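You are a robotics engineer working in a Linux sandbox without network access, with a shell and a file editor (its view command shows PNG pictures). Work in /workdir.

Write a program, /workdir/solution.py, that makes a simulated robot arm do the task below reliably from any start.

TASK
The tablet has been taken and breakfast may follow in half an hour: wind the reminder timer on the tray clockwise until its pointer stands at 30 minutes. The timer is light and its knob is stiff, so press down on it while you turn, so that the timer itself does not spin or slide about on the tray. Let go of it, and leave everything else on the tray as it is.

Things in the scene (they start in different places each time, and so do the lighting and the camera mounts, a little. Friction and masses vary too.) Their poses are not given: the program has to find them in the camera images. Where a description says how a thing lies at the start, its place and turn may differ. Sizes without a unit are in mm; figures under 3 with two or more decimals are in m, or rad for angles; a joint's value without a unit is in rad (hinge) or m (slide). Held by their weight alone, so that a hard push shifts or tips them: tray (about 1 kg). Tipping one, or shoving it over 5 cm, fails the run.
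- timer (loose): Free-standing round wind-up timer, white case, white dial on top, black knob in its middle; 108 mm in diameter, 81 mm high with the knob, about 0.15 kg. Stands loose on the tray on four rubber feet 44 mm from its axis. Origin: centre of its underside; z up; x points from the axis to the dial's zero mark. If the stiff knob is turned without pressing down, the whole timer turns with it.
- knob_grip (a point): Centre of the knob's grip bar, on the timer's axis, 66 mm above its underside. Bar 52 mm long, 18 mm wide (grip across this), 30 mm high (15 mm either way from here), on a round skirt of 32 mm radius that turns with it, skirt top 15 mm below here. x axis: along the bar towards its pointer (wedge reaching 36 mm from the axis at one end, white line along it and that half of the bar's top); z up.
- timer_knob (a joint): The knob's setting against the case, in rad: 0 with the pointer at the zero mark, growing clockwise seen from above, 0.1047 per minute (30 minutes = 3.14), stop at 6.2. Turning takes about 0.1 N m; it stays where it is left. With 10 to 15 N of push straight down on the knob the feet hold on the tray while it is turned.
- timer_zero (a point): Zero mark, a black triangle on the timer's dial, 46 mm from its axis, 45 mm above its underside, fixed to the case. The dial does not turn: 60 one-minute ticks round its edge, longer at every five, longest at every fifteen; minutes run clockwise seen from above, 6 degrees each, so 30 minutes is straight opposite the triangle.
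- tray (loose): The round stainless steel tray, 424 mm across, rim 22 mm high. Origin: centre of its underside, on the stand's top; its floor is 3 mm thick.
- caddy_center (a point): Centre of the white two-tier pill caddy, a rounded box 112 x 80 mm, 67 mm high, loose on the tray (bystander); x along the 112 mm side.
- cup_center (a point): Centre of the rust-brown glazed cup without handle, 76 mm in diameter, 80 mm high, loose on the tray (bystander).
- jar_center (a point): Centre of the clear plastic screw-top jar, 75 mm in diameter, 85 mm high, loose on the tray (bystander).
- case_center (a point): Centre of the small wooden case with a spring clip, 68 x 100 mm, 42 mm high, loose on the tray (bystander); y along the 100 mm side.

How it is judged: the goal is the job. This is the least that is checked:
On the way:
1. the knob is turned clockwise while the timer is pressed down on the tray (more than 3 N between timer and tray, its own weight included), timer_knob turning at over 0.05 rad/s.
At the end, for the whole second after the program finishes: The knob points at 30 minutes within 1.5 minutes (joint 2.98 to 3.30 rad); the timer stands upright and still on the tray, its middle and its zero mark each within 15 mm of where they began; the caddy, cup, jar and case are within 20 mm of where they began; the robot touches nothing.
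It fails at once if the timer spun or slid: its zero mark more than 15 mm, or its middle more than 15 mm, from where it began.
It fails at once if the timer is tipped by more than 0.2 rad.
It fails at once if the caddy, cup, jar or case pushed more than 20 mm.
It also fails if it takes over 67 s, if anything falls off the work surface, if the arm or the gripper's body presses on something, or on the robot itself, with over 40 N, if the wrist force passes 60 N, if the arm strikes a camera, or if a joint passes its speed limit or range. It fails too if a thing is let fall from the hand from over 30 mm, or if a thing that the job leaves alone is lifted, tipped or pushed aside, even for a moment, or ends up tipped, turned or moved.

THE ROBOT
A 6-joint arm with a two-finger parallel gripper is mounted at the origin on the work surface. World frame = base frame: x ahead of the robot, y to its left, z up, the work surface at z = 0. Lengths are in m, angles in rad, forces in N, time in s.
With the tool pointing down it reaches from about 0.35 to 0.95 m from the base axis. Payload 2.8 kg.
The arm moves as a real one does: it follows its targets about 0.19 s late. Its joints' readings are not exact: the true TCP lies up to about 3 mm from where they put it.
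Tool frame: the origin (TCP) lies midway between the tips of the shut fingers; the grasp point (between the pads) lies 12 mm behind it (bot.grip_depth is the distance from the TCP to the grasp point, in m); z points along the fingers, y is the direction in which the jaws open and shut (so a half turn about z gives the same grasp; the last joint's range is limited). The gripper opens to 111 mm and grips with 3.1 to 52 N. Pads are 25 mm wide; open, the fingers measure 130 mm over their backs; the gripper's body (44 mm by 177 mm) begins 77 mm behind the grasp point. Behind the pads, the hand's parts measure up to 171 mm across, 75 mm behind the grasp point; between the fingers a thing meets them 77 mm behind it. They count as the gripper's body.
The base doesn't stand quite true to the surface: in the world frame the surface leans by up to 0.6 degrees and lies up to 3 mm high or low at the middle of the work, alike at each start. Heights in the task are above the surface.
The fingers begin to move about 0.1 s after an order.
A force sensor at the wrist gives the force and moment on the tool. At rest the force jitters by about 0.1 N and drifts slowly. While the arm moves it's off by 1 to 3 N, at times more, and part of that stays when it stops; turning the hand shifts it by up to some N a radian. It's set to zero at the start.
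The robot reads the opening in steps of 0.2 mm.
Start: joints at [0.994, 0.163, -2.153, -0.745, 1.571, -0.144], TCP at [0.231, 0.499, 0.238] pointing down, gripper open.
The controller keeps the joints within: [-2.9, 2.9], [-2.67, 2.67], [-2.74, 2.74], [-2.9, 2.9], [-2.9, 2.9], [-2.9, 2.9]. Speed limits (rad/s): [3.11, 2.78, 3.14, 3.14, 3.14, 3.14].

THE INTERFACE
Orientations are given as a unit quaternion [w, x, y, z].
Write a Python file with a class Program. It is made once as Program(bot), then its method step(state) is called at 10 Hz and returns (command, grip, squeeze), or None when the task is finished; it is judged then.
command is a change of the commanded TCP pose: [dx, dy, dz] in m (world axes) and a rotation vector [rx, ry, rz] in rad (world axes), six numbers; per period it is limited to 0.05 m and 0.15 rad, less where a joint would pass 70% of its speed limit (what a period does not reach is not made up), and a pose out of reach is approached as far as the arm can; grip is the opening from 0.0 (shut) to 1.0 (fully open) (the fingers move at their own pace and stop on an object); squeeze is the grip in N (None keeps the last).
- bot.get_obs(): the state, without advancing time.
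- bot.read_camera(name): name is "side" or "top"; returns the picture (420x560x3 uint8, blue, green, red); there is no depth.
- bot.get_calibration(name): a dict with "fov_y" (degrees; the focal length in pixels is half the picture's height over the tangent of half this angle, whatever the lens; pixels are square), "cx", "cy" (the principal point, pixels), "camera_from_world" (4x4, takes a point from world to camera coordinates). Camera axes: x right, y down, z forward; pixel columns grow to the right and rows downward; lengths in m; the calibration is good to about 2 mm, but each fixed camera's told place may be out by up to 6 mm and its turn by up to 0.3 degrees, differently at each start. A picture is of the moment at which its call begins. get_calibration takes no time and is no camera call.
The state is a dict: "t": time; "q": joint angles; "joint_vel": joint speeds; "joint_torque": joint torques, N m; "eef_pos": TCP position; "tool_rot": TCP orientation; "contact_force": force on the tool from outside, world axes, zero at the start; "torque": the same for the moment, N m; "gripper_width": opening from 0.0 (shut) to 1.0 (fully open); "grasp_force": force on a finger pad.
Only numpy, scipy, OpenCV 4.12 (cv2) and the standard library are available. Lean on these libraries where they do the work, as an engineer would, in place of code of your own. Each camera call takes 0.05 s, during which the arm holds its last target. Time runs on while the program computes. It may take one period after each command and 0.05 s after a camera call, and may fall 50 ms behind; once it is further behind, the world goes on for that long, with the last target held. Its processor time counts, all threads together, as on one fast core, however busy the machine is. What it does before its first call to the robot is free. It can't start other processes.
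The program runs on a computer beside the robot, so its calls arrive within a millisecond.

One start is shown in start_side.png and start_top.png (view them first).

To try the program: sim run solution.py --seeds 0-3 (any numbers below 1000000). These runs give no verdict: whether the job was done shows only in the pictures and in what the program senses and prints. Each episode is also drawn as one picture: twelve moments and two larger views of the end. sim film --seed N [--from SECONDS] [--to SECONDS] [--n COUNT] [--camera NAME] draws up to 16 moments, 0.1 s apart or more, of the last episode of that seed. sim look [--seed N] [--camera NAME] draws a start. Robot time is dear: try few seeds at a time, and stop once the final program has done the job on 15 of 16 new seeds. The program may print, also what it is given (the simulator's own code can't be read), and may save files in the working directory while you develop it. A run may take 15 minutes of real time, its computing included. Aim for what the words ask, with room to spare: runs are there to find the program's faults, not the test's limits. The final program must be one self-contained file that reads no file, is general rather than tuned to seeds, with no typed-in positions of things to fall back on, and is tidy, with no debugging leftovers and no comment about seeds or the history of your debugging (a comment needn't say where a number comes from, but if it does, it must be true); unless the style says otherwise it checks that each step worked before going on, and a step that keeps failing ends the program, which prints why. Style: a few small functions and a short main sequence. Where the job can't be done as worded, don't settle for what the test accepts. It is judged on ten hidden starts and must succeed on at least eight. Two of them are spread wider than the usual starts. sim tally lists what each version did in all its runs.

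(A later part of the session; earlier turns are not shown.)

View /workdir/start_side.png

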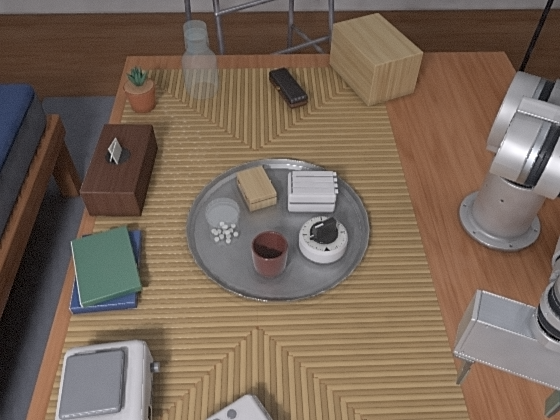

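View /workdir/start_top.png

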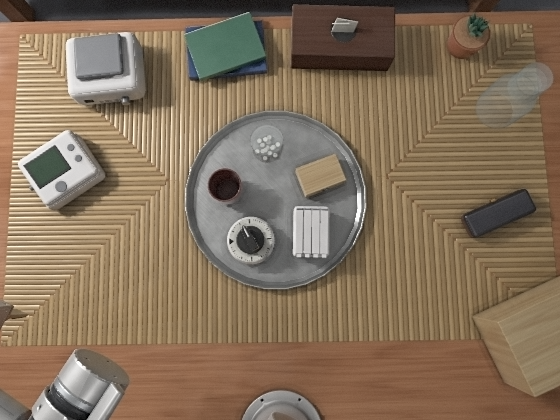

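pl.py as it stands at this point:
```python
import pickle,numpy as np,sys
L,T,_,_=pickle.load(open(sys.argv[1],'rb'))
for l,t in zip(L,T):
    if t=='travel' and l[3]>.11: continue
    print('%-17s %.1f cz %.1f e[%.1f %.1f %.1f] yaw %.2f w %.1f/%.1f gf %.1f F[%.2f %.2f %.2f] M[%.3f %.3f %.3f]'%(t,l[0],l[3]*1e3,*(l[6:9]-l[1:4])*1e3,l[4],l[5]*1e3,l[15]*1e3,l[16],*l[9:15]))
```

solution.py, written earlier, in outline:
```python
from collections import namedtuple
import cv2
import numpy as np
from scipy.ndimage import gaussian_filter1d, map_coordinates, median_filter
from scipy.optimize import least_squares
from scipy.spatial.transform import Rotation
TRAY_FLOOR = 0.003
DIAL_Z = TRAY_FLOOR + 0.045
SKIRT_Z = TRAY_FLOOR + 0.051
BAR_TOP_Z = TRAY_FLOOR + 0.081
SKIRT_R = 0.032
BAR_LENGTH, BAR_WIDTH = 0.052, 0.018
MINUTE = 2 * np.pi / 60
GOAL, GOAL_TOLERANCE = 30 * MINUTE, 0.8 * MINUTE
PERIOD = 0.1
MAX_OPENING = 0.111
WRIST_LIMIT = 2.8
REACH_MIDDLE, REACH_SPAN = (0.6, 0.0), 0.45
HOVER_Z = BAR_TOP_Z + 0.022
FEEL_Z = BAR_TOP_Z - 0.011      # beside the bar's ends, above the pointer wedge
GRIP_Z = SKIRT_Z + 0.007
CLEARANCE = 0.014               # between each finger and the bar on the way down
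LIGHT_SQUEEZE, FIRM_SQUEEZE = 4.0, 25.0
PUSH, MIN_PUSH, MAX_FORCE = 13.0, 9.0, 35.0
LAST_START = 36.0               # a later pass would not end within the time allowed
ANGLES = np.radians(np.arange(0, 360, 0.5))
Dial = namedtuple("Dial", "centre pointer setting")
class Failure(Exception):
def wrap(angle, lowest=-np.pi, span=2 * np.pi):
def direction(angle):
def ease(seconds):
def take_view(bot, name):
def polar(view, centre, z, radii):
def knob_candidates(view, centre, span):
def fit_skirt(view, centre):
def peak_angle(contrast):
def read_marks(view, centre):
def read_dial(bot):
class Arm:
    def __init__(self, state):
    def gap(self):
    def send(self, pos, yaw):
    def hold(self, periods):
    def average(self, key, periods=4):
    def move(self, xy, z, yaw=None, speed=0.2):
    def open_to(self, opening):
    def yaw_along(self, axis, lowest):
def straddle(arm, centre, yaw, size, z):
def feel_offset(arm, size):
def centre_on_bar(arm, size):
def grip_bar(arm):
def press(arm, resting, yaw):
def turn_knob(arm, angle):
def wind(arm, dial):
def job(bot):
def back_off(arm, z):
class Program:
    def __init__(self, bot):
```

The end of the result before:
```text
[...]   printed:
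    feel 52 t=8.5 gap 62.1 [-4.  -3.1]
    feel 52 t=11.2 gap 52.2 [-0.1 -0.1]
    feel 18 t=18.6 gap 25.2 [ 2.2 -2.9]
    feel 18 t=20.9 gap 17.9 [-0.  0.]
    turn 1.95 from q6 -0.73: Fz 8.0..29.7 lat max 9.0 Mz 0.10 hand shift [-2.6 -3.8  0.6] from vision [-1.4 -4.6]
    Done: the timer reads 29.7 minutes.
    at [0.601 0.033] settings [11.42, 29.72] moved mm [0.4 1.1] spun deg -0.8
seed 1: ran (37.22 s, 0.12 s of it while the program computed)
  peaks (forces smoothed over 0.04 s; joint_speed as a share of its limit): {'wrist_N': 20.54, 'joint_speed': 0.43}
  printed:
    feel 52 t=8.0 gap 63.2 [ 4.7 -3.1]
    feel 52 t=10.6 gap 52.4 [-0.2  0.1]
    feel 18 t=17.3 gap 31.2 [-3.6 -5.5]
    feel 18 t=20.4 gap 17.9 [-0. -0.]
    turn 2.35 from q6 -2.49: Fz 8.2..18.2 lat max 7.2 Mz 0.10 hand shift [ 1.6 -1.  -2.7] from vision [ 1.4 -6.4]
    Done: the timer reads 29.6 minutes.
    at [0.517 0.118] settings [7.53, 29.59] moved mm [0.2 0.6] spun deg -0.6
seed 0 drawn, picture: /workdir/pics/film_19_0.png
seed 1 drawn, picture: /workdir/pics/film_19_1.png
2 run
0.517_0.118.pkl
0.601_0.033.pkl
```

```bash
cd /workdir; python3 pl.py logs/0.601_0.033.pkl | awk '$2>18.3 && $2<31'; python3 pl.py logs/0.517_0.118.pkl | awk '$2>21 && $2<31'
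```

```text
Traceback (most recent call last):
  File "/workdir/pl.py", line 2, in <module>
    L,T,_,_=pickle.load(open(sys.argv[1],'rb'))
            ~~~~~~~~~~~^^^^^^^^^^^^^^^^^^^^^^^^
ModuleNotFoundError: No module named 'program'
Traceback (most recent call last):
  File "/workdir/pl.py", line 2, in <module>
    L,T,_,_=pickle.load(open(sys.argv[1],'rb'))
            ~~~~~~~~~~~^^^^^^^^^^^^^^^^^^^^^^^^
ModuleNotFoundError: No module named 'program'
```

```bash
cd /workdir; sed -i '1a import solution; sys.modules["program"]=solution' pl.py; python3 pl.py logs/0.601_0.033.pkl | awk '$2>18.3 && $2<31'; python3 pl.py logs/0.517_0.118.pkl | awk '$2>21 && $2<31'
```

```text
feel_off<feel_off 18.4 cz 61.0 e[0.1 0.5 0.2] yaw 0.65 w 26.0/27.2 gf 0.0 F[0.17 0.18 -0.10] M[-0.009 -0.009 -0.012]
feel_off<feel_off 18.5 cz 61.0 e[0.0 0.5 0.2] yaw 0.65 w 25.0/26.1 gf 0.0 F[0.34 0.16 -0.32] M[0.010 0.009 -0.010]
feel_off<feel_off 18.6 cz 61.0 e[0.1 0.4 0.2] yaw 0.65 w 24.0/25.2 gf 1.3 F[1.93 -1.74 2.80] M[-0.458 -0.372 0.024]
move<centre_o     18.7 cz 61.0 e[-0.2 0.8 0.3] yaw 0.65 w 27.2/24.1 gf 0.8 F[1.01 -0.95 0.70] M[-0.235 -0.208 -0.015]
move<centre_o     18.8 cz 61.0 e[-1.0 1.7 0.3] yaw 0.65 w 27.2/26.8 gf 0.0 F[0.07 0.14 0.02] M[0.001 -0.015 -0.019]
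move<centre_o     18.9 cz 61.0 e[-1.8 2.0 0.3] yaw 0.65 w 27.2/27.2 gf 0.0 F[0.11 0.49 -0.23] M[0.004 -0.010 0.003]
move<centre_o     19.0 cz 61.0 e[-2.1 1.4 0.2] yaw 0.65 w 27.2/27.2 gf 0.0 F[0.22 0.14 -0.15] M[-0.016 -0.021 -0.008]
move<centre_o     19.1 cz 61.0 e[-2.3 0.8 -0.4] yaw 0.65 w 27.2/27.2 gf 0.0 F[-0.08 -0.25 -0.28] M[-0.011 -0.015 -0.012]
move<centre_o     19.2 cz 61.0 e[-1.7 0.5 -0.4] yaw 0.65 w 27.2/27.2 gf 0.0 F[0.19 -0.13 0.05] M[0.003 0.006 -0.006]
feel_off<feel_off 19.3 cz 61.0 e[-0.3 0.4 0.5] yaw 0.65 w 27.2/27.2 gf 0.0 F[-0.29 0.17 -0.10] M[0.001 -0.008 -0.010]
feel_off<feel_off 19.4 cz 61.0 e[-0.3 0.4 0.3] yaw 0.65 w 27.2/27.2 gf 0.0 F[-0.23 -0.03 -0.40] M[-0.001 0.011 0.011]
feel_off<feel_off 19.5 cz 61.0 e[-0.1 0.4 0.3] yaw 0.65 w 27.2/27.2 gf 0.0 F[-0.27 0.00 -0.22] M[-0.009 0.014 -0.003]
feel_off<feel_off 19.6 cz 61.0 e[0.0 0.3 0.3] yaw 0.65 w 27.2/27.2 gf 0.0 F[0.16 -0.08 0.01] M[0.006 0.004 0.012]
feel_off<feel_off 19.7 cz 61.0 e[0.1 0.3 0.3] yaw 0.65 w 27.2/27.2 gf 0.0 F[-0.08 0.35 -0.28] M[0.007 -0.018 -0.005]
feel_off<feel_off 19.8 cz 61.0 e[0.1 0.3 0.3] yaw 0.65 w 27.2/27.2 gf 0.0 F[0.23 0.18 -0.10] M[0.009 -0.003 -0.001]
feel_off<feel_off 19.9 cz 61.0 e[0.1 0.3 0.3] yaw 0.65 w 26.2/27.2 gf 0.0 F[0.12 -0.14 -0.03] M[0.004 0.012 -0.004]
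feel_off<feel_off 20.0 cz 61.0 e[0.1 0.4 0.3] yaw 0.65 w 25.2/26.3 gf 0.0 F[0.31 0.01 0.06] M[0.006 0.005 0.013]
feel_off<feel_off 20.1 cz 61.0 e[0.1 0.3 0.3] yaw 0.65 w 24.2/25.4 gf 0.0 F[0.26 0.07 -0.19] M[0.009 0.000 -0.003]
feel_off<feel_off 20.2 cz 61.0 e[0.1 0.4 0.3] yaw 0.65 w 23.2/24.3 gf 0.0 F[0.03 0.20 -0.01] M[0.002 0.005 -0.009]
feel_off<feel_off 20.3 cz 61.0 e[0.1 0.4 0.3] yaw 0.65 w 22.2/23.4 gf 0.0 F[0.15 0.36 -0.14] M[0.001 -0.016 -0.007]
feel_off<feel_off 20.4 cz 61.0 e[0.1 0.3 0.3] yaw 0.65 w 21.2/22.3 gf 0.0 F[0.05 0.10 0.11] M[0.017 0.004 -0.003]
feel_off<feel_off 20.5 cz 61.0 e[0.1 0.3 0.3] yaw 0.65 w 20.2/21.4 gf 0.0 F[0.07 0.00 -0.11] M[0.012 0.004 0.000]
feel_off<feel_off 20.6 cz 61.0 e[0.1 0.3 0.3] yaw 0.65 w 19.2/20.3 gf 0.0 F[0.07 0.17 -0.14] M[-0.000 0.015 -0.004]
feel_off<feel_off 20.7 cz 61.0 e[0.1 0.4 0.3] yaw 0.65 w 18.2/19.2 gf 0.0 F[0.17 0.30 -0.08] M[0.009 -0.008 -0.018]
feel_off<feel_off 20.8 cz 61.0 e[0.1 0.4 0.3] yaw 0.65 w 17.2/18.3 gf 0.0 F[0.11 0.23 -0.01] M[0.018 0.005 0.005]
feel_off<feel_off 20.9 cz 61.0 e[0.1 0.4 0.3] yaw 0.65 w 16.2/17.9 gf 4.0 F[-0.72 1.11 0.64] M[0.183 0.168 0.007]
move<centre_o     21.0 cz 61.0 e[0.1 0.3 0.3] yaw 0.65 w 24.0/17.9 gf 4.0 F[-0.65 0.96 0.65] M[0.198 0.160 0.016]
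move<centre_o     21.1 cz 61.0 e[0.0 0.2 0.3] yaw 0.65 w 24.0/22.8 gf 0.0 F[0.07 0.16 -0.07] M[0.016 -0.000 0.004]
move<centre_o     21.2 cz 61.0 e[0.0 0.1 0.3] yaw 0.65 w 24.0/23.9 gf 0.0 F[0.01 0.22 -0.03] M[0.004 0.010 -0.009]
move<centre_o     21.3 cz 61.0 e[0.0 -0.0 0.3] yaw 0.65 w 24.0/23.9 gf 0.0 F[0.09 0.30 -0.04] M[0.002 0.016 -0.006]
move<centre_o     21.4 cz 61.0 e[0.0 -0.1 0.3] yaw 0.65 w 24.0/24.1 gf 0.0 F[0.07 0.24 -0.10] M[-0.009 0.003 -0.009]
turn_kno<turn_kno 21.5 cz 61.0 e[0.0 -0.0 0.3] yaw 0.65 w 24.0/24.1 gf 0.0 F[-0.09 0.11 -0.18] M[0.012 -0.006 0.009]
turn_kno<turn_kno 21.6 cz 61.0 e[0.0 -0.0 0.3] yaw 0.65 w 24.0/24.1 gf 0.0 F[0.28 0.37 -0.07] M[-0.004 -0.006 0.005]
turn_kno<turn_kno 21.7 cz 61.0 e[-0.0 -0.0 0.3] yaw 0.65 w 24.0/24.1 gf 0.0 F[0.18 0.22 -0.13] M[0.000 0.001 -0.006]
turn_kno<turn_kno 21.8 cz 61.0 e[-0.0 -0.0 0.3] yaw 0.65 w 24.0/24.1 gf 0.0 F[0.27 0.39 -0.00] M[-0.002 0.008 0.004]
grip_bar<turn_kno 21.9 cz 61.0 e[-0.0 -0.0 0.3] yaw 0.65 w 14.0/24.1 gf 0.0 F[0.23 0.20 0.14] M[0.005 0.022 0.003]
grip_bar<turn_kno 22.0 cz 61.0 e[0.4 -0.0 0.5] yaw 0.65 w 14.0/17.9 gf 4.0 F[-0.04 0.64 -1.31] M[-0.009 0.052 -0.013]
grip_bar<turn_kno 22.1 cz 61.0 e[0.6 -0.1 0.6] yaw 0.65 w 14.0/17.9 gf 4.0 F[0.17 0.15 -1.42] M[0.004 0.004 -0.007]
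grip_bar<turn_kno 22.2 cz 61.0 e[0.6 -0.1 0.6] yaw 0.65 w 0.0/17.9 gf 25.0 F[-0.13 0.23 -1.59] M[-0.011 -0.007 -0.002]
grip_bar<turn_kno 22.3 cz 61.0 e[0.5 -0.1 0.6] yaw 0.65 w 0.0/17.9 gf 25.0 F[0.23 0.39 -1.00] M[-0.008 -0.035 0.007]
grip_bar<turn_kno 22.4 cz 61.0 e[0.4 -0.1 0.5] yaw 0.65 w 0.0/17.9 gf 25.0 F[0.89 0.41 0.62] M[-0.016 -0.172 -0.008]
press<turn_kno    22.5 cz 60.8 e[0.4 -0.0 0.7] yaw 0.65 w 0.0/17.9 gf 25.0 F[0.76 0.03 0.30] M[-0.029 -0.185 -0.012]
press<turn_kno    22.6 cz 60.5 e[0.3 -0.1 0.9] yaw 0.65 w 0.0/17.9 gf 25.0 F[0.98 -0.08 0.60] M[-0.033 -0.171 -0.015]
press<turn_kno    22.7 cz 60.3 e[0.3 -0.0 1.2] yaw 0.65 w 0.0/17.9 gf 25.0 F[0.50 -0.14 0.61] M[-0.036 -0.154 0.032]
press<turn_kno    22.8 cz 60.0 e[0.3 -0.1 1.4] yaw 0.65 w 0.0/17.9 gf 25.0 F[0.72 0.02 0.63] M[-0.024 -0.160 0.041]
press<turn_kno    22.9 cz 59.8 e[0.4 -0.0 1.7] yaw 0.65 w 0.0/17.9 gf 25.0 F[1.13 0.22 0.60] M[-0.049 -0.144 0.036]
press<turn_kno    23.0 cz 59.5 e[0.3 -0.1 2.0] yaw 0.65 w 0.0/17.9 gf 25.0 F[0.65 -0.17 0.45] M[-0.032 -0.153 0.021]
press<turn_kno    23.1 cz 59.3 e[0.3 -0.0 2.2] yaw 0.65 w 0.0/17.9 gf 25.0 F[0.53 -0.02 0.51] M[-0.041 -0.131 0.044]
press<turn_kno    23.2 cz 59.0 e[0.5 -0.0 2.3] yaw 0.65 w 0.0/17.9 gf 25.0 F[-6.53 0.70 13.36] M[0.093 1.421 0.041]
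press<turn_kno    23.3 cz 59.0 e[0.8 -0.1 2.2] yaw 0.65 w 0.0/17.9 gf 25.0 F[-7.01 0.10 17.03] M[-0.001 1.556 -0.006]
press<turn_kno    23.4 cz 59.1 e[1.0 -0.1 2.2] yaw 0.65 w 0.0/17.9 gf 25.0 F[-6.96 0.13 16.92] M[-0.017 1.588 -0.013]
press<turn_kno    23.5 cz 59.2 e[1.2 -0.1 2.1] yaw 0.65 w 0.0/17.9 gf 25.0 F[-7.18 -0.08 16.08] M[-0.042 1.609 -0.021]
press<turn_kno    23.6 cz 59.3 e[1.4 -0.1 2.1] yaw 0.65 w 0.0/17.9 gf 25.0 F[-7.10 0.04 15.84] M[-0.029 1.629 -0.025]
press<turn_kno    23.7 cz 59.3 e[1.5 -0.1 2.0] yaw 0.65 w 0.0/17.9 gf 25.0 F[-7.48 0.01 15.47] M[-0.007 1.636 -0.032]
press<turn_kno    23.8 cz 59.4 e[1.6 -0.0 1.9] yaw 0.65 w 0.0/17.9 gf 25.0 F[-7.50 0.03 15.39] M[-0.023 1.675 -0.016]
press<turn_kno    23.9 cz 59.4 e[1.8 -0.0 1.9] yaw 0.65 w 0.0/17.9 gf 25.0 F[-7.80 0.26 15.11] M[-0.016 1.702 -0.027]
press<turn_kno    24.0 cz 59.5 e[2.0 -0.0 1.8] yaw 0.65 w 0.0/17.9 gf 25.0 F[-5.86 -0.10 13.19] M[-0.048 1.320 -0.030]
press<turn_kno    24.1 cz 59.5 e[2.1 -0.1 1.8] yaw 0.65 w 0.0/17.9 gf 25.0 F[-6.25 -0.05 12.92] M[-0.052 1.375 -0.054]
press<turn_kno    24.2 cz 59.5 e[2.2 -0.0 1.8] yaw 0.64 w 0.0/17.9 gf 25.0 F[-6.13 -0.13 12.82] M[-0.068 1.366 0.080]
press<turn_kno    24.3 cz 59.5 e[2.4 -0.0 1.9] yaw 0.63 w 0.0/17.9 gf 25.0 F[-5.73 -0.31 12.99] M[-0.083 1.328 0.102]
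press<turn_kno    24.4 cz 59.5 e[2.5 -0.0 1.8] yaw 0.61 w 0.0/17.9 gf 25.0 F[-5.98 -0.43 12.92] M[-0.116 1.308 0.091]
press<turn_kno    24.5 cz 59.5 e[2.6 0.0 1.8] yaw 0.59 w 0.0/17.9 gf 25.0 F[-6.05 -1.16 12.97] M[-0.155 1.286 0.110]
press<turn_kno    24.6 cz 59.5 e[2.8 0.0 1.9] yaw 0.56 w 0.0/17.9 gf 25.0 F[-3.64 -0.70 7.92] M[-0.211 0.909 0.112]
press<turn_kno    24.7 cz 59.4 e[2.8 -0.0 2.0] yaw 0.56 w 0.0/17.9 gf 25.0 F[-4.41 -0.86 6.79] M[-0.251 0.911 0.096]
press<turn_kno    24.8 cz 59.2 e[3.0 0.0 2.1] yaw 0.56 w 0.0/17.9 gf 25.0 F[-4.51 -1.56 5.67] M[-0.292 0.926 0.112]
press<turn_kno    24.9 cz 59.1 e[3.2 0.1 2.4] yaw 0.56 w 0.0/17.9 gf 25.0 F[-0.86 -0.11 -0.70] M[-0.028 0.229 0.012]
press<turn_kno    25.0 cz 58.8 e[3.1 0.1 2.8] yaw 0.56 w 0.0/17.9 gf 25.0 F[0.19 0.13 -0.30] M[-0.025 -0.108 -0.002]
press<turn_kno    25.1 cz 58.6 e[2.6 0.1 3.0] yaw 0.56 w 0.0/17.9 gf 25.0 F[2.02 -0.10 2.15] M[-0.008 -0.320 0.024]
press<turn_kno    25.2 cz 58.4 e[2.4 0.2 3.1] yaw 0.56 w 0.0/17.9 gf 25.0 F[3.20 -0.06 5.75] M[0.026 -0.587 0.030]
press<turn_kno    25.3 cz 58.2 e[2.6 0.2 3.1] yaw 0.56 w 0.0/17.9 gf 25.0 F[-0.56 0.40 14.22] M[0.183 0.313 0.017]
press<turn_kno    25.4 cz 58.2 e[2.7 0.2 3.1] yaw 0.53 w 0.0/17.9 gf 25.0 F[-3.08 0.80 16.90] M[0.234 0.795 0.112]
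press<turn_kno    25.5 cz 58.3 e[2.7 0.2 3.0] yaw 0.49 w 0.0/17.9 gf 25.0 F[-2.68 0.88 16.60] M[0.192 0.870 0.104]
press<turn_kno    25.6 cz 58.4 e[2.8 0.1 2.9] yaw 0.45 w 0.0/17.9 gf 25.0 F[-2.41 -0.13 15.81] M[0.123 0.784 0.114]
press<turn_kno    25.7 cz 58.4 e[2.8 0.1 2.8] yaw 0.41 w 0.0/17.9 gf 25.0 F[-3.01 -0.11 16.35] M[0.024 0.733 0.109]
press<turn_kno    25.8 cz 58.5 e[2.9 0.1 2.8] yaw 0.36 w 0.0/17.9 gf 25.0 F[-1.92 -0.32 16.65] M[-0.101 0.656 0.090]
press<turn_kno    25.9 cz 58.6 e[2.9 0.1 2.7] yaw 0.31 w 0.0/17.9 gf 25.0 F[-1.40 -1.52 15.20] M[-0.239 0.597 0.121]
press<turn_kno    26.0 cz 58.6 e[3.0 0.1 2.7] yaw 0.26 w 0.0/17.9 gf 25.0 F[-1.51 -2.11 15.65] M[-0.393 0.483 0.108]
press<turn_kno    26.1 cz 58.7 e[3.0 0.2 2.6] yaw 0.20 w 0.0/17.9 gf 25.0 F[-1.27 -3.32 15.52] M[-0.526 0.419 0.085]
press<turn_kno    26.2 cz 58.7 e[3.0 0.2 2.6] yaw 0.14 w 0.0/17.9 gf 25.0 F[-0.35 -2.65 13.48] M[-0.472 0.340 0.117]
press<turn_kno    26.3 cz 58.8 e[3.1 0.2 2.6] yaw 0.08 w 0.0/17.9 gf 25.0 F[-0.47 -3.01 13.80] M[-0.634 0.282 0.116]
press<turn_kno    26.4 cz 58.8 e[3.1 0.2 2.6] yaw 0.02 w 0.0/17.9 gf 25.0 F[0.19 -4.28 14.15] M[-0.577 0.223 0.115]
press<turn_kno    26.5 cz 58.8 e[3.1 0.3 2.6] yaw -0.05 w 0.0/17.9 gf 25.0 F[0.91 -3.00 14.04] M[-0.522 0.166 0.097]
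press<turn_kno    26.6 cz 58.8 e[3.0 0.3 2.5] yaw -0.12 w 0.0/17.9 gf 25.0 F[0.64 -4.38 13.52] M[-0.719 0.163 0.090]
press<turn_kno    26.7 cz 58.8 e[3.0 0.3 2.5] yaw -0.19 w 0.0/17.9 gf 25.0 F[0.53 -2.51 14.31] M[-0.648 0.176 0.114]
press<turn_kno    26.8 cz 58.9 e[3.1 0.3 2.5] yaw -0.26 w 0.0/17.9 gf 25.0 F[0.15 -4.05 13.49] M[-0.615 0.178 0.082]
press<turn_kno    26.9 cz 58.9 e[3.0 0.4 2.4] yaw -0.32 w 0.0/17.9 gf 25.0 F[-1.73 -3.87 13.84] M[-0.803 0.277 0.105]
press<turn_kno    27.0 cz 58.9 e[3.1 0.4 2.4] yaw -0.39 w 0.0/17.9 gf 25.0 F[-1.02 -4.43 14.70] M[-0.743 0.324 0.111]
press<turn_kno    27.1 cz 58.9 e[3.0 0.5 2.4] yaw -0.46 w 0.0/17.9 gf 25.0 F[0.32 -3.96 14.34] M[-0.725 0.386 0.104]
press<turn_kno    27.2 cz 59.0 e[3.1 0.5 2.4] yaw -0.53 w 0.0/17.9 gf 25.0 F[-1.84 -5.24 15.09] M[-0.895 0.565 0.104]
press<turn_kno    27.3 cz 59.0 e[3.0 0.5 2.3] yaw -0.60 w 0.0/17.9 gf 25.0 F[1.93 -4.82 17.09] M[-0.856 -0.049 0.100]
press<turn_kno    27.4 cz 59.1 e[3.0 0.6 2.2] yaw -0.66 w 0.0/17.9 gf 25.0 F[0.55 -5.46 17.43] M[-1.032 0.108 0.092]
press<turn_kno    27.5 cz 59.2 e[2.9 0.7 2.1] yaw -0.73 w 0.0/17.9 gf 25.0 F[-0.32 -4.49 19.39] M[-0.954 0.292 0.092]
press<turn_kno    27.6 cz 59.3 e[2.9 0.7 2.0] yaw -0.79 w 0.0/17.9 gf 25.0 F[-0.93 -4.52 19.06] M[-0.878 0.442 0.096]
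press<turn_kno    27.7 cz 59.4 e[2.9 0.8 1.8] yaw -0.85 w 0.0/17.9 gf 25.0 F[-2.53 -5.32 19.28] M[-1.001 0.674 0.090]
press<turn_kno    27.8 cz 59.6 e[3.0 0.9 1.7] yaw -0.91 w 0.0/17.9 gf 25.0 F[-2.95 -4.63 20.82] M[-0.907 0.901 0.090]
press<turn_kno    27.9 cz 59.7 e[3.0 1.0 1.6] yaw -0.96 w 0.0/17.9 gf 25.0 F[-4.40 -6.45 21.20] M[-1.001 1.117 0.111]
press<turn_kno    28.0 cz 59.9 e[3.1 1.1 1.4] yaw -1.01 w 0.0/17.9 gf 25.0 F[-5.11 -6.75 21.37] M[-1.122 1.368 0.100]
press<turn_kno    28.1 cz 60.0 e[3.2 1.2 1.2] yaw -1.06 w 0.0/17.9 gf 25.0 F[-4.75 -5.64 23.42] M[-0.958 1.355 0.093]
press<turn_kno    28.2 cz 60.3 e[3.2 1.3 0.9] yaw -1.10 w 0.0/17.9 gf 25.0 F[-2.41 -5.25 25.10] M[-1.076 0.956 0.109]
press<turn_kno    28.3 cz 60.5 e[3.2 1.4 0.7] yaw -1.14 w 0.0/17.9 gf 25.0 F[-5.18 -6.20 25.37] M[-1.127 1.161 0.092]
press<turn_kno    28.4 cz 60.8 e[3.3 1.5 0.4] yaw -1.18 w 0.0/17.9 gf 25.0 F[-5.27 -5.25 26.90] M[-0.987 1.330 0.107]
press<turn_kno    28.5 cz 61.0 e[3.4 1.6 0.1] yaw -1.21 w 0.0/17.9 gf 25.0 F[-6.21 -6.16 26.65] M[-1.006 1.520 0.106]
press<turn_kno    28.6 cz 61.3 e[3.4 1.7 -0.2] yaw -1.24 w 0.0/17.9 gf 25.0 F[-2.47 -6.74 29.61] M[-1.090 0.811 0.107]
press<turn_kno    28.7 cz 61.6 e[3.3 1.9 -0.3] yaw -1.26 w 0.0/17.9 gf 25.0 F[2.98 -6.35 18.88] M[-1.124 -0.320 0.089]
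press<turn_kno    28.8 cz 61.7 e[3.2 2.0 -0.3] yaw -1.28 w 0.0/17.9 gf 25.0 F[4.48 -6.32 13.84] M[-1.059 -0.828 0.079]
press<turn_kno    28.9 cz 61.7 e[2.9 2.2 -0.4] yaw -1.29 w 0.0/17.9 gf 25.0 F[4.47 -4.22 12.00] M[-0.723 -0.856 0.085]
press<turn_kno    29.0 cz 61.7 e[2.8 2.3 -0.4] yaw -1.30 w 0.0/17.9 gf 25.0 F[5.37 -4.16 11.96] M[-0.746 -0.858 0.099]
press<turn_kno    29.1 cz 61.7 e[2.7 2.4 -0.3] yaw -1.30 w 0.0/17.9 gf 25.0 F[4.86 -4.87 11.78] M[-0.766 -0.821 0.092]
press<turn_kno    29.2 cz 61.7 e[2.6 2.5 -0.3] yaw -1.30 w 0.0/17.9 gf 25.0 F[4.88 -5.10 11.53] M[-0.775 -0.794 0.080]
press<turn_kno    29.3 cz 61.7 e[2.5 2.6 -0.3] yaw -1.30 w 0.0/17.9 gf 25.0 F[4.61 -4.83 11.65] M[-0.755 -0.774 0.096]
press<turn_kno    29.4 cz 61.6 e[2.4 2.7 -0.3] yaw -1.30 w 0.0/17.9 gf 25.0 F[4.60 -4.80 11.67] M[-0.762 -0.782 0.097]
press<turn_kno    29.5 cz 61.6 e[2.4 2.8 -0.2] yaw -1.30 w 0.0/17.9 gf 25.0 F[4.57 -4.61 11.81] M[-0.758 -0.793 0.090]
open_to<turn_kno  29.6 cz 61.6 e[2.2 2.9 -0.4] yaw -1.30 w 46.0/17.9 gf 4.0 F[2.74 -2.03 4.75] M[-0.228 -0.557 0.018]
open_to<turn_kno  29.7 cz 61.6 e[0.3 3.1 -2.0] yaw -1.30 w 46.0/25.6 gf 0.0 F[-0.08 -0.73 -1.11] M[-0.018 0.005 -0.012]
open_to<turn_kno  29.8 cz 61.6 e[-0.5 2.4 -2.4] yaw -1.30 w 46.0/37.4 gf 0.0 F[0.07 -0.24 -0.18] M[-0.011 0.011 0.004]
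open_to<turn_kno  29.9 cz 61.6 e[-0.2 1.3 -1.2] yaw -1.30 w 46.0/44.9 gf 0.0 F[-0.01 -0.62 -0.24] M[-0.035 -0.003 -0.004]
move              30.0 cz 64.6 e[0.1 0.6 -3.0] yaw -1.30 w 46.0/45.8 gf 0.0 F[0.37 -0.14 -0.16] M[-0.016 0.008 -0.025]
move              30.1 cz 73.4 e[-0.1 0.4 -10.4] yaw -1.30 w 46.0/46.0 gf 0.0 F[0.23 -1.01 -0.30] M[-0.027 -0.006 -0.010]
move              30.2 cz 87.4 e[-0.6 0.4 -20.1] yaw -1.30 w 46.0/46.0 gf 0.0 F[0.55 -1.11 -0.04] M[-0.011 -0.001 -0.006]
move              30.3 cz 105.7 e[-1.1 0.4 -28.5] yaw -1.30 w 46.0/46.0 gf 0.0 F[0.86 0.32 -1.02] M[-0.023 -0.010 0.005]
move              30.4 cz 126.9 e[-2.3 0.5 -35.5] yaw -1.30 w 46.0/46.0 gf 0.0 F[0.47 -0.85 -1.53] M[-0.007 -0.002 -0.004]
move              30.5 cz 149.7 e[-4.6 0.7 -41.4] yaw -1.30 w 46.0/46.0 gf 0.0 F[-0.09 -1.17 -1.29] M[-0.023 0.015 0.000]
move              30.6 cz 172.5 e[-4.3 0.7 -43.1] yaw -1.30 w 46.0/46.0 gf 0.0 F[-0.11 -2.73 0.37] M[-0.025 -0.008 -0.019]
move              30.7 cz 193.8 e[-3.7 0.6 -41.6] yaw -1.30 w 46.0/46.0 gf 0.0 F[-0.95 -1.35 0.48] M[-0.023 -0.004 -0.011]
move              30.8 cz 212.1 e[-3.4 0.6 -37.5] yaw -1.30 w 46.0/46.0 gf 0.0 F[-1.56 1.09 -0.09] M[-0.038 -0.013 -0.023]
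move              30.9 cz 226.1 e[-3.3 0.6 -31.0] yaw -1.30 w 46.0/46.0 gf 0.0 F[-0.89 -0.37 0.38] M[-0.041 -0.006 -0.026]
turn_kno<turn_kno 21.1 cz 61.0 e[0.1 0.0 0.6] yaw 2.56 w 24.0/24.1 gf 0.0 F[0.01 0.59 0.18] M[0.005 0.009 -0.024]
turn_kno<turn_kno 21.2 cz 61.0 e[0.0 0.0 0.6] yaw 2.56 w 24.0/24.1 gf 0.0 F[0.00 0.53 0.24] M[-0.010 -0.005 -0.030]
turn_kno<turn_kno 21.3 cz 61.0 e[0.0 0.0 0.6] yaw 2.56 w 24.0/24.1 gf 0.0 F[0.33 0.22 0.02] M[-0.008 -0.001 -0.008]
grip_bar<turn_kno 21.4 cz 61.0 e[0.1 -0.2 0.6] yaw 2.56 w 14.0/24.1 gf 0.0 F[0.23 0.36 0.04] M[0.001 0.014 -0.005]
grip_bar<turn_kno 21.5 cz 61.0 e[0.1 -0.2 0.6] yaw 2.56 w 14.0/17.9 gf 4.0 F[0.02 0.93 -0.03] M[0.112 -0.011 0.005]
grip_bar<turn_kno 21.6 cz 61.0 e[0.0 -0.2 0.6] yaw 2.56 w 14.0/17.9 gf 4.0 F[-0.09 0.56 0.20] M[0.093 -0.023 0.004]
grip_bar<turn_kno 21.7 cz 61.0 e[0.1 -0.1 0.6] yaw 2.56 w 0.0/17.9 gf 25.0 F[0.06 0.90 0.26] M[0.138 -0.082 -0.008]
grip_bar<turn_kno 21.8 cz 61.0 e[0.1 -0.1 0.6] yaw 2.56 w 0.0/17.9 gf 25.0 F[0.10 0.80 0.32] M[0.095 -0.047 0.026]
grip_bar<turn_kno 21.9 cz 61.0 e[0.0 -0.2 0.5] yaw 2.56 w 0.0/17.9 gf 25.0 F[0.10 0.53 0.37] M[0.103 -0.024 0.022]
press<turn_kno    22.0 cz 60.7 e[0.1 -0.1 0.8] yaw 2.56 w 0.0/17.9 gf 25.0 F[0.25 0.89 0.20] M[0.098 -0.039 0.046]
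press<turn_kno    22.1 cz 60.5 e[0.1 -0.1 1.1] yaw 2.56 w 0.0/17.9 gf 25.0 F[0.37 0.88 0.32] M[0.115 -0.039 0.025]
press<turn_kno    22.2 cz 60.2 e[0.0 -0.2 1.3] yaw 2.56 w 0.0/17.9 gf 25.0 F[0.36 0.76 0.32] M[0.103 -0.047 0.016]
press<turn_kno    22.3 cz 60.0 e[0.0 -0.2 1.6] yaw 2.56 w 0.0/17.9 gf 25.0 F[0.39 0.67 0.17] M[0.108 -0.021 0.008]
press<turn_kno    22.4 cz 59.7 e[0.0 -0.2 1.9] yaw 2.56 w 0.0/17.9 gf 25.0 F[0.25 0.89 0.28] M[0.092 -0.030 0.022]
press<turn_kno    22.5 cz 59.5 e[0.4 -0.2 2.4] yaw 2.56 w 0.0/17.9 gf 25.0 F[-0.08 0.26 -1.13] M[-0.011 -0.004 0.004]
press<turn_kno    22.6 cz 59.2 e[0.7 -0.2 3.0] yaw 2.56 w 0.0/17.9 gf 25.0 F[0.16 0.65 -1.42] M[0.004 -0.001 -0.004]
press<turn_kno    22.7 cz 58.9 e[0.7 -0.1 3.0] yaw 2.56 w 0.0/17.9 gf 25.0 F[0.16 0.16 -1.10] M[-0.003 0.015 -0.001]
press<turn_kno    22.8 cz 58.6 e[1.0 -0.1 2.8] yaw 2.56 w 0.0/17.9 gf 25.0 F[-7.13 -0.42 17.72] M[-0.225 1.669 0.010]
press<turn_kno    22.9 cz 58.7 e[1.4 -0.1 2.7] yaw 2.56 w 0.0/17.9 gf 25.0 F[-6.93 -0.85 19.50] M[-0.289 1.717 0.093]
press<turn_kno    23.0 cz 58.8 e[1.6 -0.1 2.6] yaw 2.56 w 0.0/17.9 gf 25.0 F[-6.88 -0.68 18.47] M[-0.304 1.681 0.102]
press<turn_kno    23.1 cz 58.9 e[1.8 -0.1 2.5] yaw 2.56 w 0.0/17.9 gf 25.0 F[-6.73 -0.44 18.25] M[-0.292 1.703 0.116]
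press<turn_kno    23.2 cz 59.0 e[1.9 -0.1 2.4] yaw 2.56 w 0.0/17.9 gf 25.0 F[-6.78 -0.84 18.35] M[-0.303 1.701 0.093]
press<turn_kno    23.3 cz 59.1 e[2.0 -0.0 2.3] yaw 2.56 w 0.0/17.9 gf 25.0 F[-6.85 -0.72 18.30] M[-0.282 1.700 0.091]
press<turn_kno    23.4 cz 59.2 e[2.2 0.0 2.2] yaw 2.56 w 0.0/17.9 gf 25.0 F[-6.80 -0.90 18.25] M[-0.284 1.683 0.111]
press<turn_kno    23.5 cz 59.3 e[2.3 0.0 2.1] yaw 2.56 w 0.0/17.9 gf 25.0 F[-6.97 -0.74 18.44] M[-0.296 1.692 0.090]
press<turn_kno    23.6 cz 59.4 e[2.4 0.1 1.9] yaw 2.56 w 0.0/17.9 gf 25.0 F[-7.06 -0.71 18.17] M[-0.293 1.701 0.085]
press<turn_kno    23.7 cz 59.5 e[2.6 0.1 1.9] yaw 2.55 w 0.0/17.9 gf 25.0 F[-6.92 -0.84 18.19] M[-0.288 1.696 0.086]
press<turn_kno    23.8 cz 59.6 e[2.7 0.1 1.7] yaw 2.55 w 0.0/17.9 gf 25.0 F[-6.73 -0.70 18.28] M[-0.309 1.704 0.116]
press<turn_kno    23.9 cz 59.7 e[2.9 0.1 1.6] yaw 2.54 w 0.0/17.9 gf 25.0 F[-6.98 -0.64 18.22] M[-0.301 1.703 0.100]
press<turn_kno    24.0 cz 59.8 e[3.0 0.2 1.5] yaw 2.52 w 0.0/17.9 gf 25.0 F[-6.39 -0.07 18.36] M[-0.295 1.678 0.107]
press<turn_kno    24.1 cz 60.0 e[3.1 0.1 1.4] yaw 2.50 w 0.0/17.9 gf 25.0 F[-6.88 -0.44 17.62] M[-0.263 1.644 0.102]
press<turn_kno    24.2 cz 60.0 e[3.3 0.2 1.4] yaw 2.48 w 0.0/17.9 gf 25.0 F[-6.97 -0.24 18.09] M[-0.231 1.630 0.101]
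press<turn_kno    24.3 cz 60.1 e[3.4 0.3 1.3] yaw 2.46 w 0.0/17.9 gf 25.0 F[-6.27 -0.57 18.21] M[-0.178 1.606 0.089]
press<turn_kno    24.4 cz 60.2 e[3.6 0.2 1.2] yaw 2.43 w 0.0/17.9 gf 25.0 F[-6.17 -0.30 17.26] M[-0.161 1.555 0.097]
press<turn_kno    24.5 cz 60.3 e[3.7 0.3 1.1] yaw 2.39 w 0.0/17.9 gf 25.0 F[-5.85 -0.15 17.47] M[-0.105 1.510 0.107]
press<turn_kno    24.6 cz 60.4 e[3.8 0.2 1.0] yaw 2.36 w 0.0/17.9 gf 25.0 F[-6.20 0.00 17.01] M[-0.050 1.446 0.100]
press<turn_kno    24.7 cz 60.5 e[3.9 0.3 0.9] yaw 2.31 w 0.0/17.9 gf 25.0 F[-5.49 1.04 16.72] M[0.016 1.366 0.105]
press<turn_kno    24.8 cz 60.6 e[4.1 0.3 0.8] yaw 2.27 w 0.0/17.9 gf 25.0 F[-3.98 0.65 16.08] M[0.074 1.289 0.109]
press<turn_kno    24.9 cz 60.6 e[4.1 0.3 0.8] yaw 2.22 w 0.0/17.9 gf 25.0 F[-4.84 1.08 16.51] M[0.136 1.182 0.105]
press<turn_kno    25.0 cz 60.7 e[4.2 0.3 0.7] yaw 2.17 w 0.0/17.9 gf 25.0 F[-3.64 0.98 15.02] M[0.211 1.097 0.097]
press<turn_kno    25.1 cz 60.7 e[4.2 0.3 0.7] yaw 2.12 w 0.0/17.9 gf 25.0 F[1.31 1.83 10.05] M[0.380 0.009 0.103]
press<turn_kno    25.2 cz 60.7 e[4.2 0.3 0.8] yaw 2.07 w 0.0/17.9 gf 25.0 F[2.38 2.35 9.18] M[0.450 -0.216 0.102]
press<turn_kno    25.3 cz 60.6 e[4.2 0.2 0.9] yaw 2.01 w 0.0/17.9 gf 25.0 F[2.88 2.01 8.35] M[0.378 -0.298 0.085]
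press<turn_kno    25.4 cz 60.5 e[4.1 0.1 1.0] yaw 2.01 w 0.0/17.9 gf 25.0 F[2.53 1.17 8.32] M[0.162 -0.315 0.107]
press<turn_kno    25.5 cz 60.4 e[4.0 0.1 1.1] yaw 2.01 w 0.0/17.9 gf 25.0 F[2.46 0.70 8.33] M[0.148 -0.373 0.103]
press<turn_kno    25.6 cz 60.3 e[4.0 0.1 1.2] yaw 2.01 w 0.0/17.9 gf 25.0 F[2.80 1.06 8.14] M[0.149 -0.380 0.094]
press<turn_kno    25.7 cz 60.2 e[3.9 0.1 1.3] yaw 2.01 w 0.0/17.9 gf 25.0 F[3.07 0.98 8.18] M[0.148 -0.384 0.088]
press<turn_kno    25.8 cz 60.1 e[3.9 0.1 1.4] yaw 2.01 w 0.0/17.9 gf 25.0 F[2.17 1.19 6.93] M[0.139 -0.235 0.103]
press<turn_kno    25.9 cz 60.0 e[3.9 0.1 1.6] yaw 2.01 w 0.0/17.9 gf 25.0 F[1.22 0.98 5.39] M[0.072 -0.039 0.102]
press<turn_kno    26.0 cz 59.8 e[3.8 0.0 1.7] yaw 2.01 w 0.0/17.9 gf 25.0 F[1.35 0.91 5.61] M[0.068 -0.039 0.111]
press<turn_kno    26.1 cz 59.7 e[3.8 0.1 1.9] yaw 2.01 w 0.0/17.9 gf 25.0 F[1.25 0.78 5.49] M[0.067 -0.042 0.109]
press<turn_kno    26.2 cz 59.5 e[3.8 0.1 2.0] yaw 2.01 w 0.0/17.9 gf 25.0 F[1.28 0.79 5.56] M[0.058 -0.025 0.102]
press<turn_kno    26.3 cz 59.4 e[3.7 0.0 2.1] yaw 2.01 w 0.0/17.9 gf 25.0 F[1.41 0.67 5.56] M[0.081 -0.039 0.104]
press<turn_kno    26.4 cz 59.2 e[3.7 0.0 2.4] yaw 2.01 w 0.0/17.9 gf 25.0 F[0.84 0.50 4.19] M[0.004 0.075 0.058]
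press<turn_kno    26.5 cz 59.0 e[3.4 0.0 2.6] yaw 2.01 w 0.0/17.9 gf 25.0 F[3.50 0.44 5.62] M[-0.001 -0.626 0.053]
press<turn_kno    26.6 cz 58.9 e[3.3 0.0 2.8] yaw 2.01 w 0.0/17.9 gf 25.0 F[3.32 0.25 4.99] M[-0.017 -0.552 0.035]
press<turn_kno    26.7 cz 58.7 e[3.3 0.0 3.0] yaw 2.01 w 0.0/17.9 gf 25.0 F[2.97 0.01 4.83] M[-0.016 -0.495 0.039]
press<turn_kno    26.8 cz 58.6 e[3.1 -0.0 3.1] yaw 2.01 w 0.0/17.9 gf 25.0 F[4.06 -0.04 6.17] M[0.007 -0.711 0.004]
press<turn_kno    26.9 cz 58.4 e[2.9 -0.0 3.3] yaw 2.01 w 0.0/17.9 gf 25.0 F[4.39 -0.06 5.93] M[0.025 -0.800 0.007]
press<turn_kno    27.0 cz 58.3 e[2.8 0.0 3.4] yaw 2.01 w 0.0/17.9 gf 25.0 F[3.78 0.11 5.34] M[0.014 -0.735 0.008]
press<turn_kno    27.1 cz 58.1 e[2.8 0.0 3.5] yaw 2.01 w 0.0/17.9 gf 25.0 F[4.15 0.07 6.63] M[0.035 -0.755 -0.007]
press<turn_kno    27.2 cz 58.0 e[2.9 0.1 3.6] yaw 2.01 w 0.0/17.9 gf 25.0 F[4.14 0.35 10.23] M[0.069 -0.653 0.016]
press<turn_kno    27.3 cz 57.9 e[2.9 0.1 3.6] yaw 1.95 w 0.0/17.9 gf 25.0 F[3.74 0.19 11.75] M[0.025 -0.538 0.098]
press<turn_kno    27.4 cz 57.9 e[2.8 0.1 3.6] yaw 1.89 w 0.0/17.9 gf 25.0 F[3.20 0.51 12.93] M[0.079 -0.478 0.106]
press<turn_kno    27.5 cz 57.9 e[2.8 0.1 3.6] yaw 1.82 w 0.0/17.9 gf 25.0 F[2.75 0.67 12.84] M[0.112 -0.381 0.101]
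press<turn_kno    27.6 cz 57.9 e[2.8 0.1 3.6] yaw 1.76 w 0.0/17.9 gf 25.0 F[2.98 0.88 14.02] M[0.149 -0.369 0.110]
press<turn_kno    27.7 cz 57.9 e[2.8 0.1 3.6] yaw 1.69 w 0.0/17.9 gf 25.0 F[3.74 0.42 14.75] M[0.184 -0.381 0.093]
press<turn_kno    27.8 cz 57.9 e[2.7 0.1 3.5] yaw 1.62 w 0.0/17.9 gf 25.0 F[3.02 1.13 13.88] M[0.217 -0.421 0.106]
press<turn_kno    27.9 cz 58.0 e[2.7 0.1 3.5] yaw 1.55 w 0.0/17.9 gf 25.0 F[2.96 1.26 13.37] M[0.222 -0.526 0.111]
press<turn_kno    28.0 cz 58.0 e[2.6 0.1 3.5] yaw 1.48 w 0.0/17.9 gf 25.0 F[3.95 1.26 13.69] M[0.244 -0.606 0.093]
press<turn_kno    28.1 cz 58.0 e[2.6 0.0 3.5] yaw 1.41 w 0.0/17.9 gf 25.0 F[4.93 0.81 13.75] M[0.206 -0.630 0.100]
press<turn_kno    28.2 cz 58.0 e[2.5 0.1 3.5] yaw 1.34 w 0.0/17.9 gf 25.0 F[4.43 1.78 13.76] M[0.196 -0.704 0.097]
press<turn_kno    28.3 cz 58.0 e[2.5 0.0 3.5] yaw 1.28 w 0.0/17.9 gf 25.0 F[4.58 0.16 14.04] M[0.194 -0.759 0.107]
press<turn_kno    28.4 cz 58.0 e[2.4 0.0 3.5] yaw 1.21 w 0.0/17.9 gf 25.0 F[5.37 -0.17 14.01] M[0.177 -0.803 0.103]
press<turn_kno    28.5 cz 58.0 e[2.3 0.0 3.5] yaw 1.14 w 0.0/17.9 gf 25.0 F[6.22 0.29 14.75] M[0.163 -0.890 0.098]
press<turn_kno    28.6 cz 58.1 e[2.2 -0.0 3.4] yaw 1.07 w 0.0/17.9 gf 25.0 F[5.26 -0.28 14.32] M[0.114 -0.949 0.100]
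press<turn_kno    28.7 cz 58.1 e[2.1 0.0 3.4] yaw 1.00 w 0.0/17.9 gf 25.0 F[5.86 -0.20 14.40] M[0.065 -1.039 0.096]
press<turn_kno    28.8 cz 58.1 e[2.0 0.0 3.4] yaw 0.94 w 0.0/17.9 gf 25.0 F[6.70 0.24 16.03] M[0.027 -1.107 0.107]
press<turn_kno    28.9 cz 58.2 e[1.9 0.0 3.3] yaw 0.87 w 0.0/17.9 gf 25.0 F[6.68 -0.46 15.58] M[-0.036 -1.200 0.105]
press<turn_kno    29.0 cz 58.2 e[1.7 0.0 3.2] yaw 0.81 w 0.0/17.9 gf 25.0 F[4.99 -0.33 13.77] M[0.061 -0.847 0.090]
press<turn_kno    29.1 cz 58.2 e[1.6 0.1 3.2] yaw 0.75 w 0.0/17.9 gf 25.0 F[5.81 -0.19 13.17] M[-0.003 -0.906 0.116]
press<turn_kno    29.2 cz 58.2 e[1.5 0.1 3.3] yaw 0.69 w 0.0/17.9 gf 25.0 F[5.33 -0.07 14.02] M[-0.072 -0.979 0.118]
press<turn_kno    29.3 cz 58.2 e[1.4 0.1 3.2] yaw 0.64 w 0.0/17.9 gf 25.0 F[5.39 -1.18 13.22] M[-0.137 -1.058 0.098]
press<turn_kno    29.4 cz 58.2 e[1.3 0.1 3.3] yaw 0.59 w 0.0/17.9 gf 25.0 F[6.00 -0.43 13.97] M[-0.207 -1.119 0.105]
press<turn_kno    29.5 cz 58.3 e[1.1 0.1 3.2] yaw 0.54 w 0.0/17.9 gf 25.0 F[4.62 -0.43 13.60] M[-0.118 -0.788 0.121]
press<turn_kno    29.6 cz 58.3 e[1.1 0.1 3.2] yaw 0.49 w 0.0/17.9 gf 25.0 F[5.83 -1.28 13.29] M[-0.208 -0.865 0.098]
press<turn_kno    29.7 cz 58.3 e[0.9 0.1 3.2] yaw 0.44 w 0.0/17.9 gf 25.0 F[6.22 -1.40 13.56] M[-0.302 -0.895 0.101]
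press<turn_kno    29.8 cz 58.3 e[0.8 0.2 3.2] yaw 0.40 w 0.0/17.9 gf 25.0 F[4.43 -1.76 13.51] M[-0.359 -0.944 0.088]
press<turn_kno    29.9 cz 58.3 e[0.7 0.2 3.2] yaw 0.37 w 0.0/17.9 gf 25.0 F[5.88 -1.71 14.73] M[-0.427 -0.999 0.097]
press<turn_kno    30.0 cz 58.3 e[0.6 0.2 3.1] yaw 0.33 w 0.0/17.9 gf 25.0 F[6.17 -0.96 13.81] M[-0.277 -1.013 0.091]
press<turn_kno    30.1 cz 58.3 e[0.5 0.2 3.1] yaw 0.30 w 0.0/17.9 gf 25.0 F[5.70 -1.54 13.93] M[-0.324 -1.031 0.102]
press<turn_kno    30.2 cz 58.4 e[0.4 0.3 3.1] yaw 0.28 w 0.0/17.9 gf 25.0 F[5.41 -1.88 13.18] M[-0.402 -1.059 0.106]
press<turn_kno    30.3 cz 58.4 e[0.3 0.3 3.1] yaw 0.25 w 0.0/17.9 gf 25.0 F[4.82 -1.75 13.86] M[-0.342 -0.768 0.108]
press<turn_kno    30.4 cz 58.4 e[0.2 0.4 3.1] yaw 0.24 w 0.0/17.9 gf 25.0 F[5.11 -1.93 14.04] M[-0.395 -0.805 0.107]
press<turn_kno    30.5 cz 58.4 e[0.1 0.4 3.1] yaw 0.22 w 0.0/17.9 gf 25.0 F[5.19 -2.23 13.71] M[-0.437 -0.810 0.103]
press<turn_kno    30.6 cz 58.4 e[0.0 0.5 3.1] yaw 0.21 w 0.0/17.9 gf 25.0 F[5.06 -2.49 13.79] M[-0.475 -0.816 0.097]
press<turn_kno    30.7 cz 58.4 e[-0.1 0.5 3.0] yaw 0.21 w 0.0/17.9 gf 25.0 F[4.57 -1.06 13.73] M[-0.261 -0.835 0.095]
press<turn_kno    30.8 cz 58.4 e[-0.1 0.5 3.1] yaw 0.20 w 0.0/17.9 gf 25.0 F[1.03 -1.66 11.07] M[-0.355 -0.191 0.122]
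press<turn_kno    30.9 cz 58.4 e[-0.1 0.5 3.1] yaw 0.20 w 0.0/17.9 gf 25.0 F[1.28 -2.25 11.27] M[-0.383 -0.136 0.102]
```

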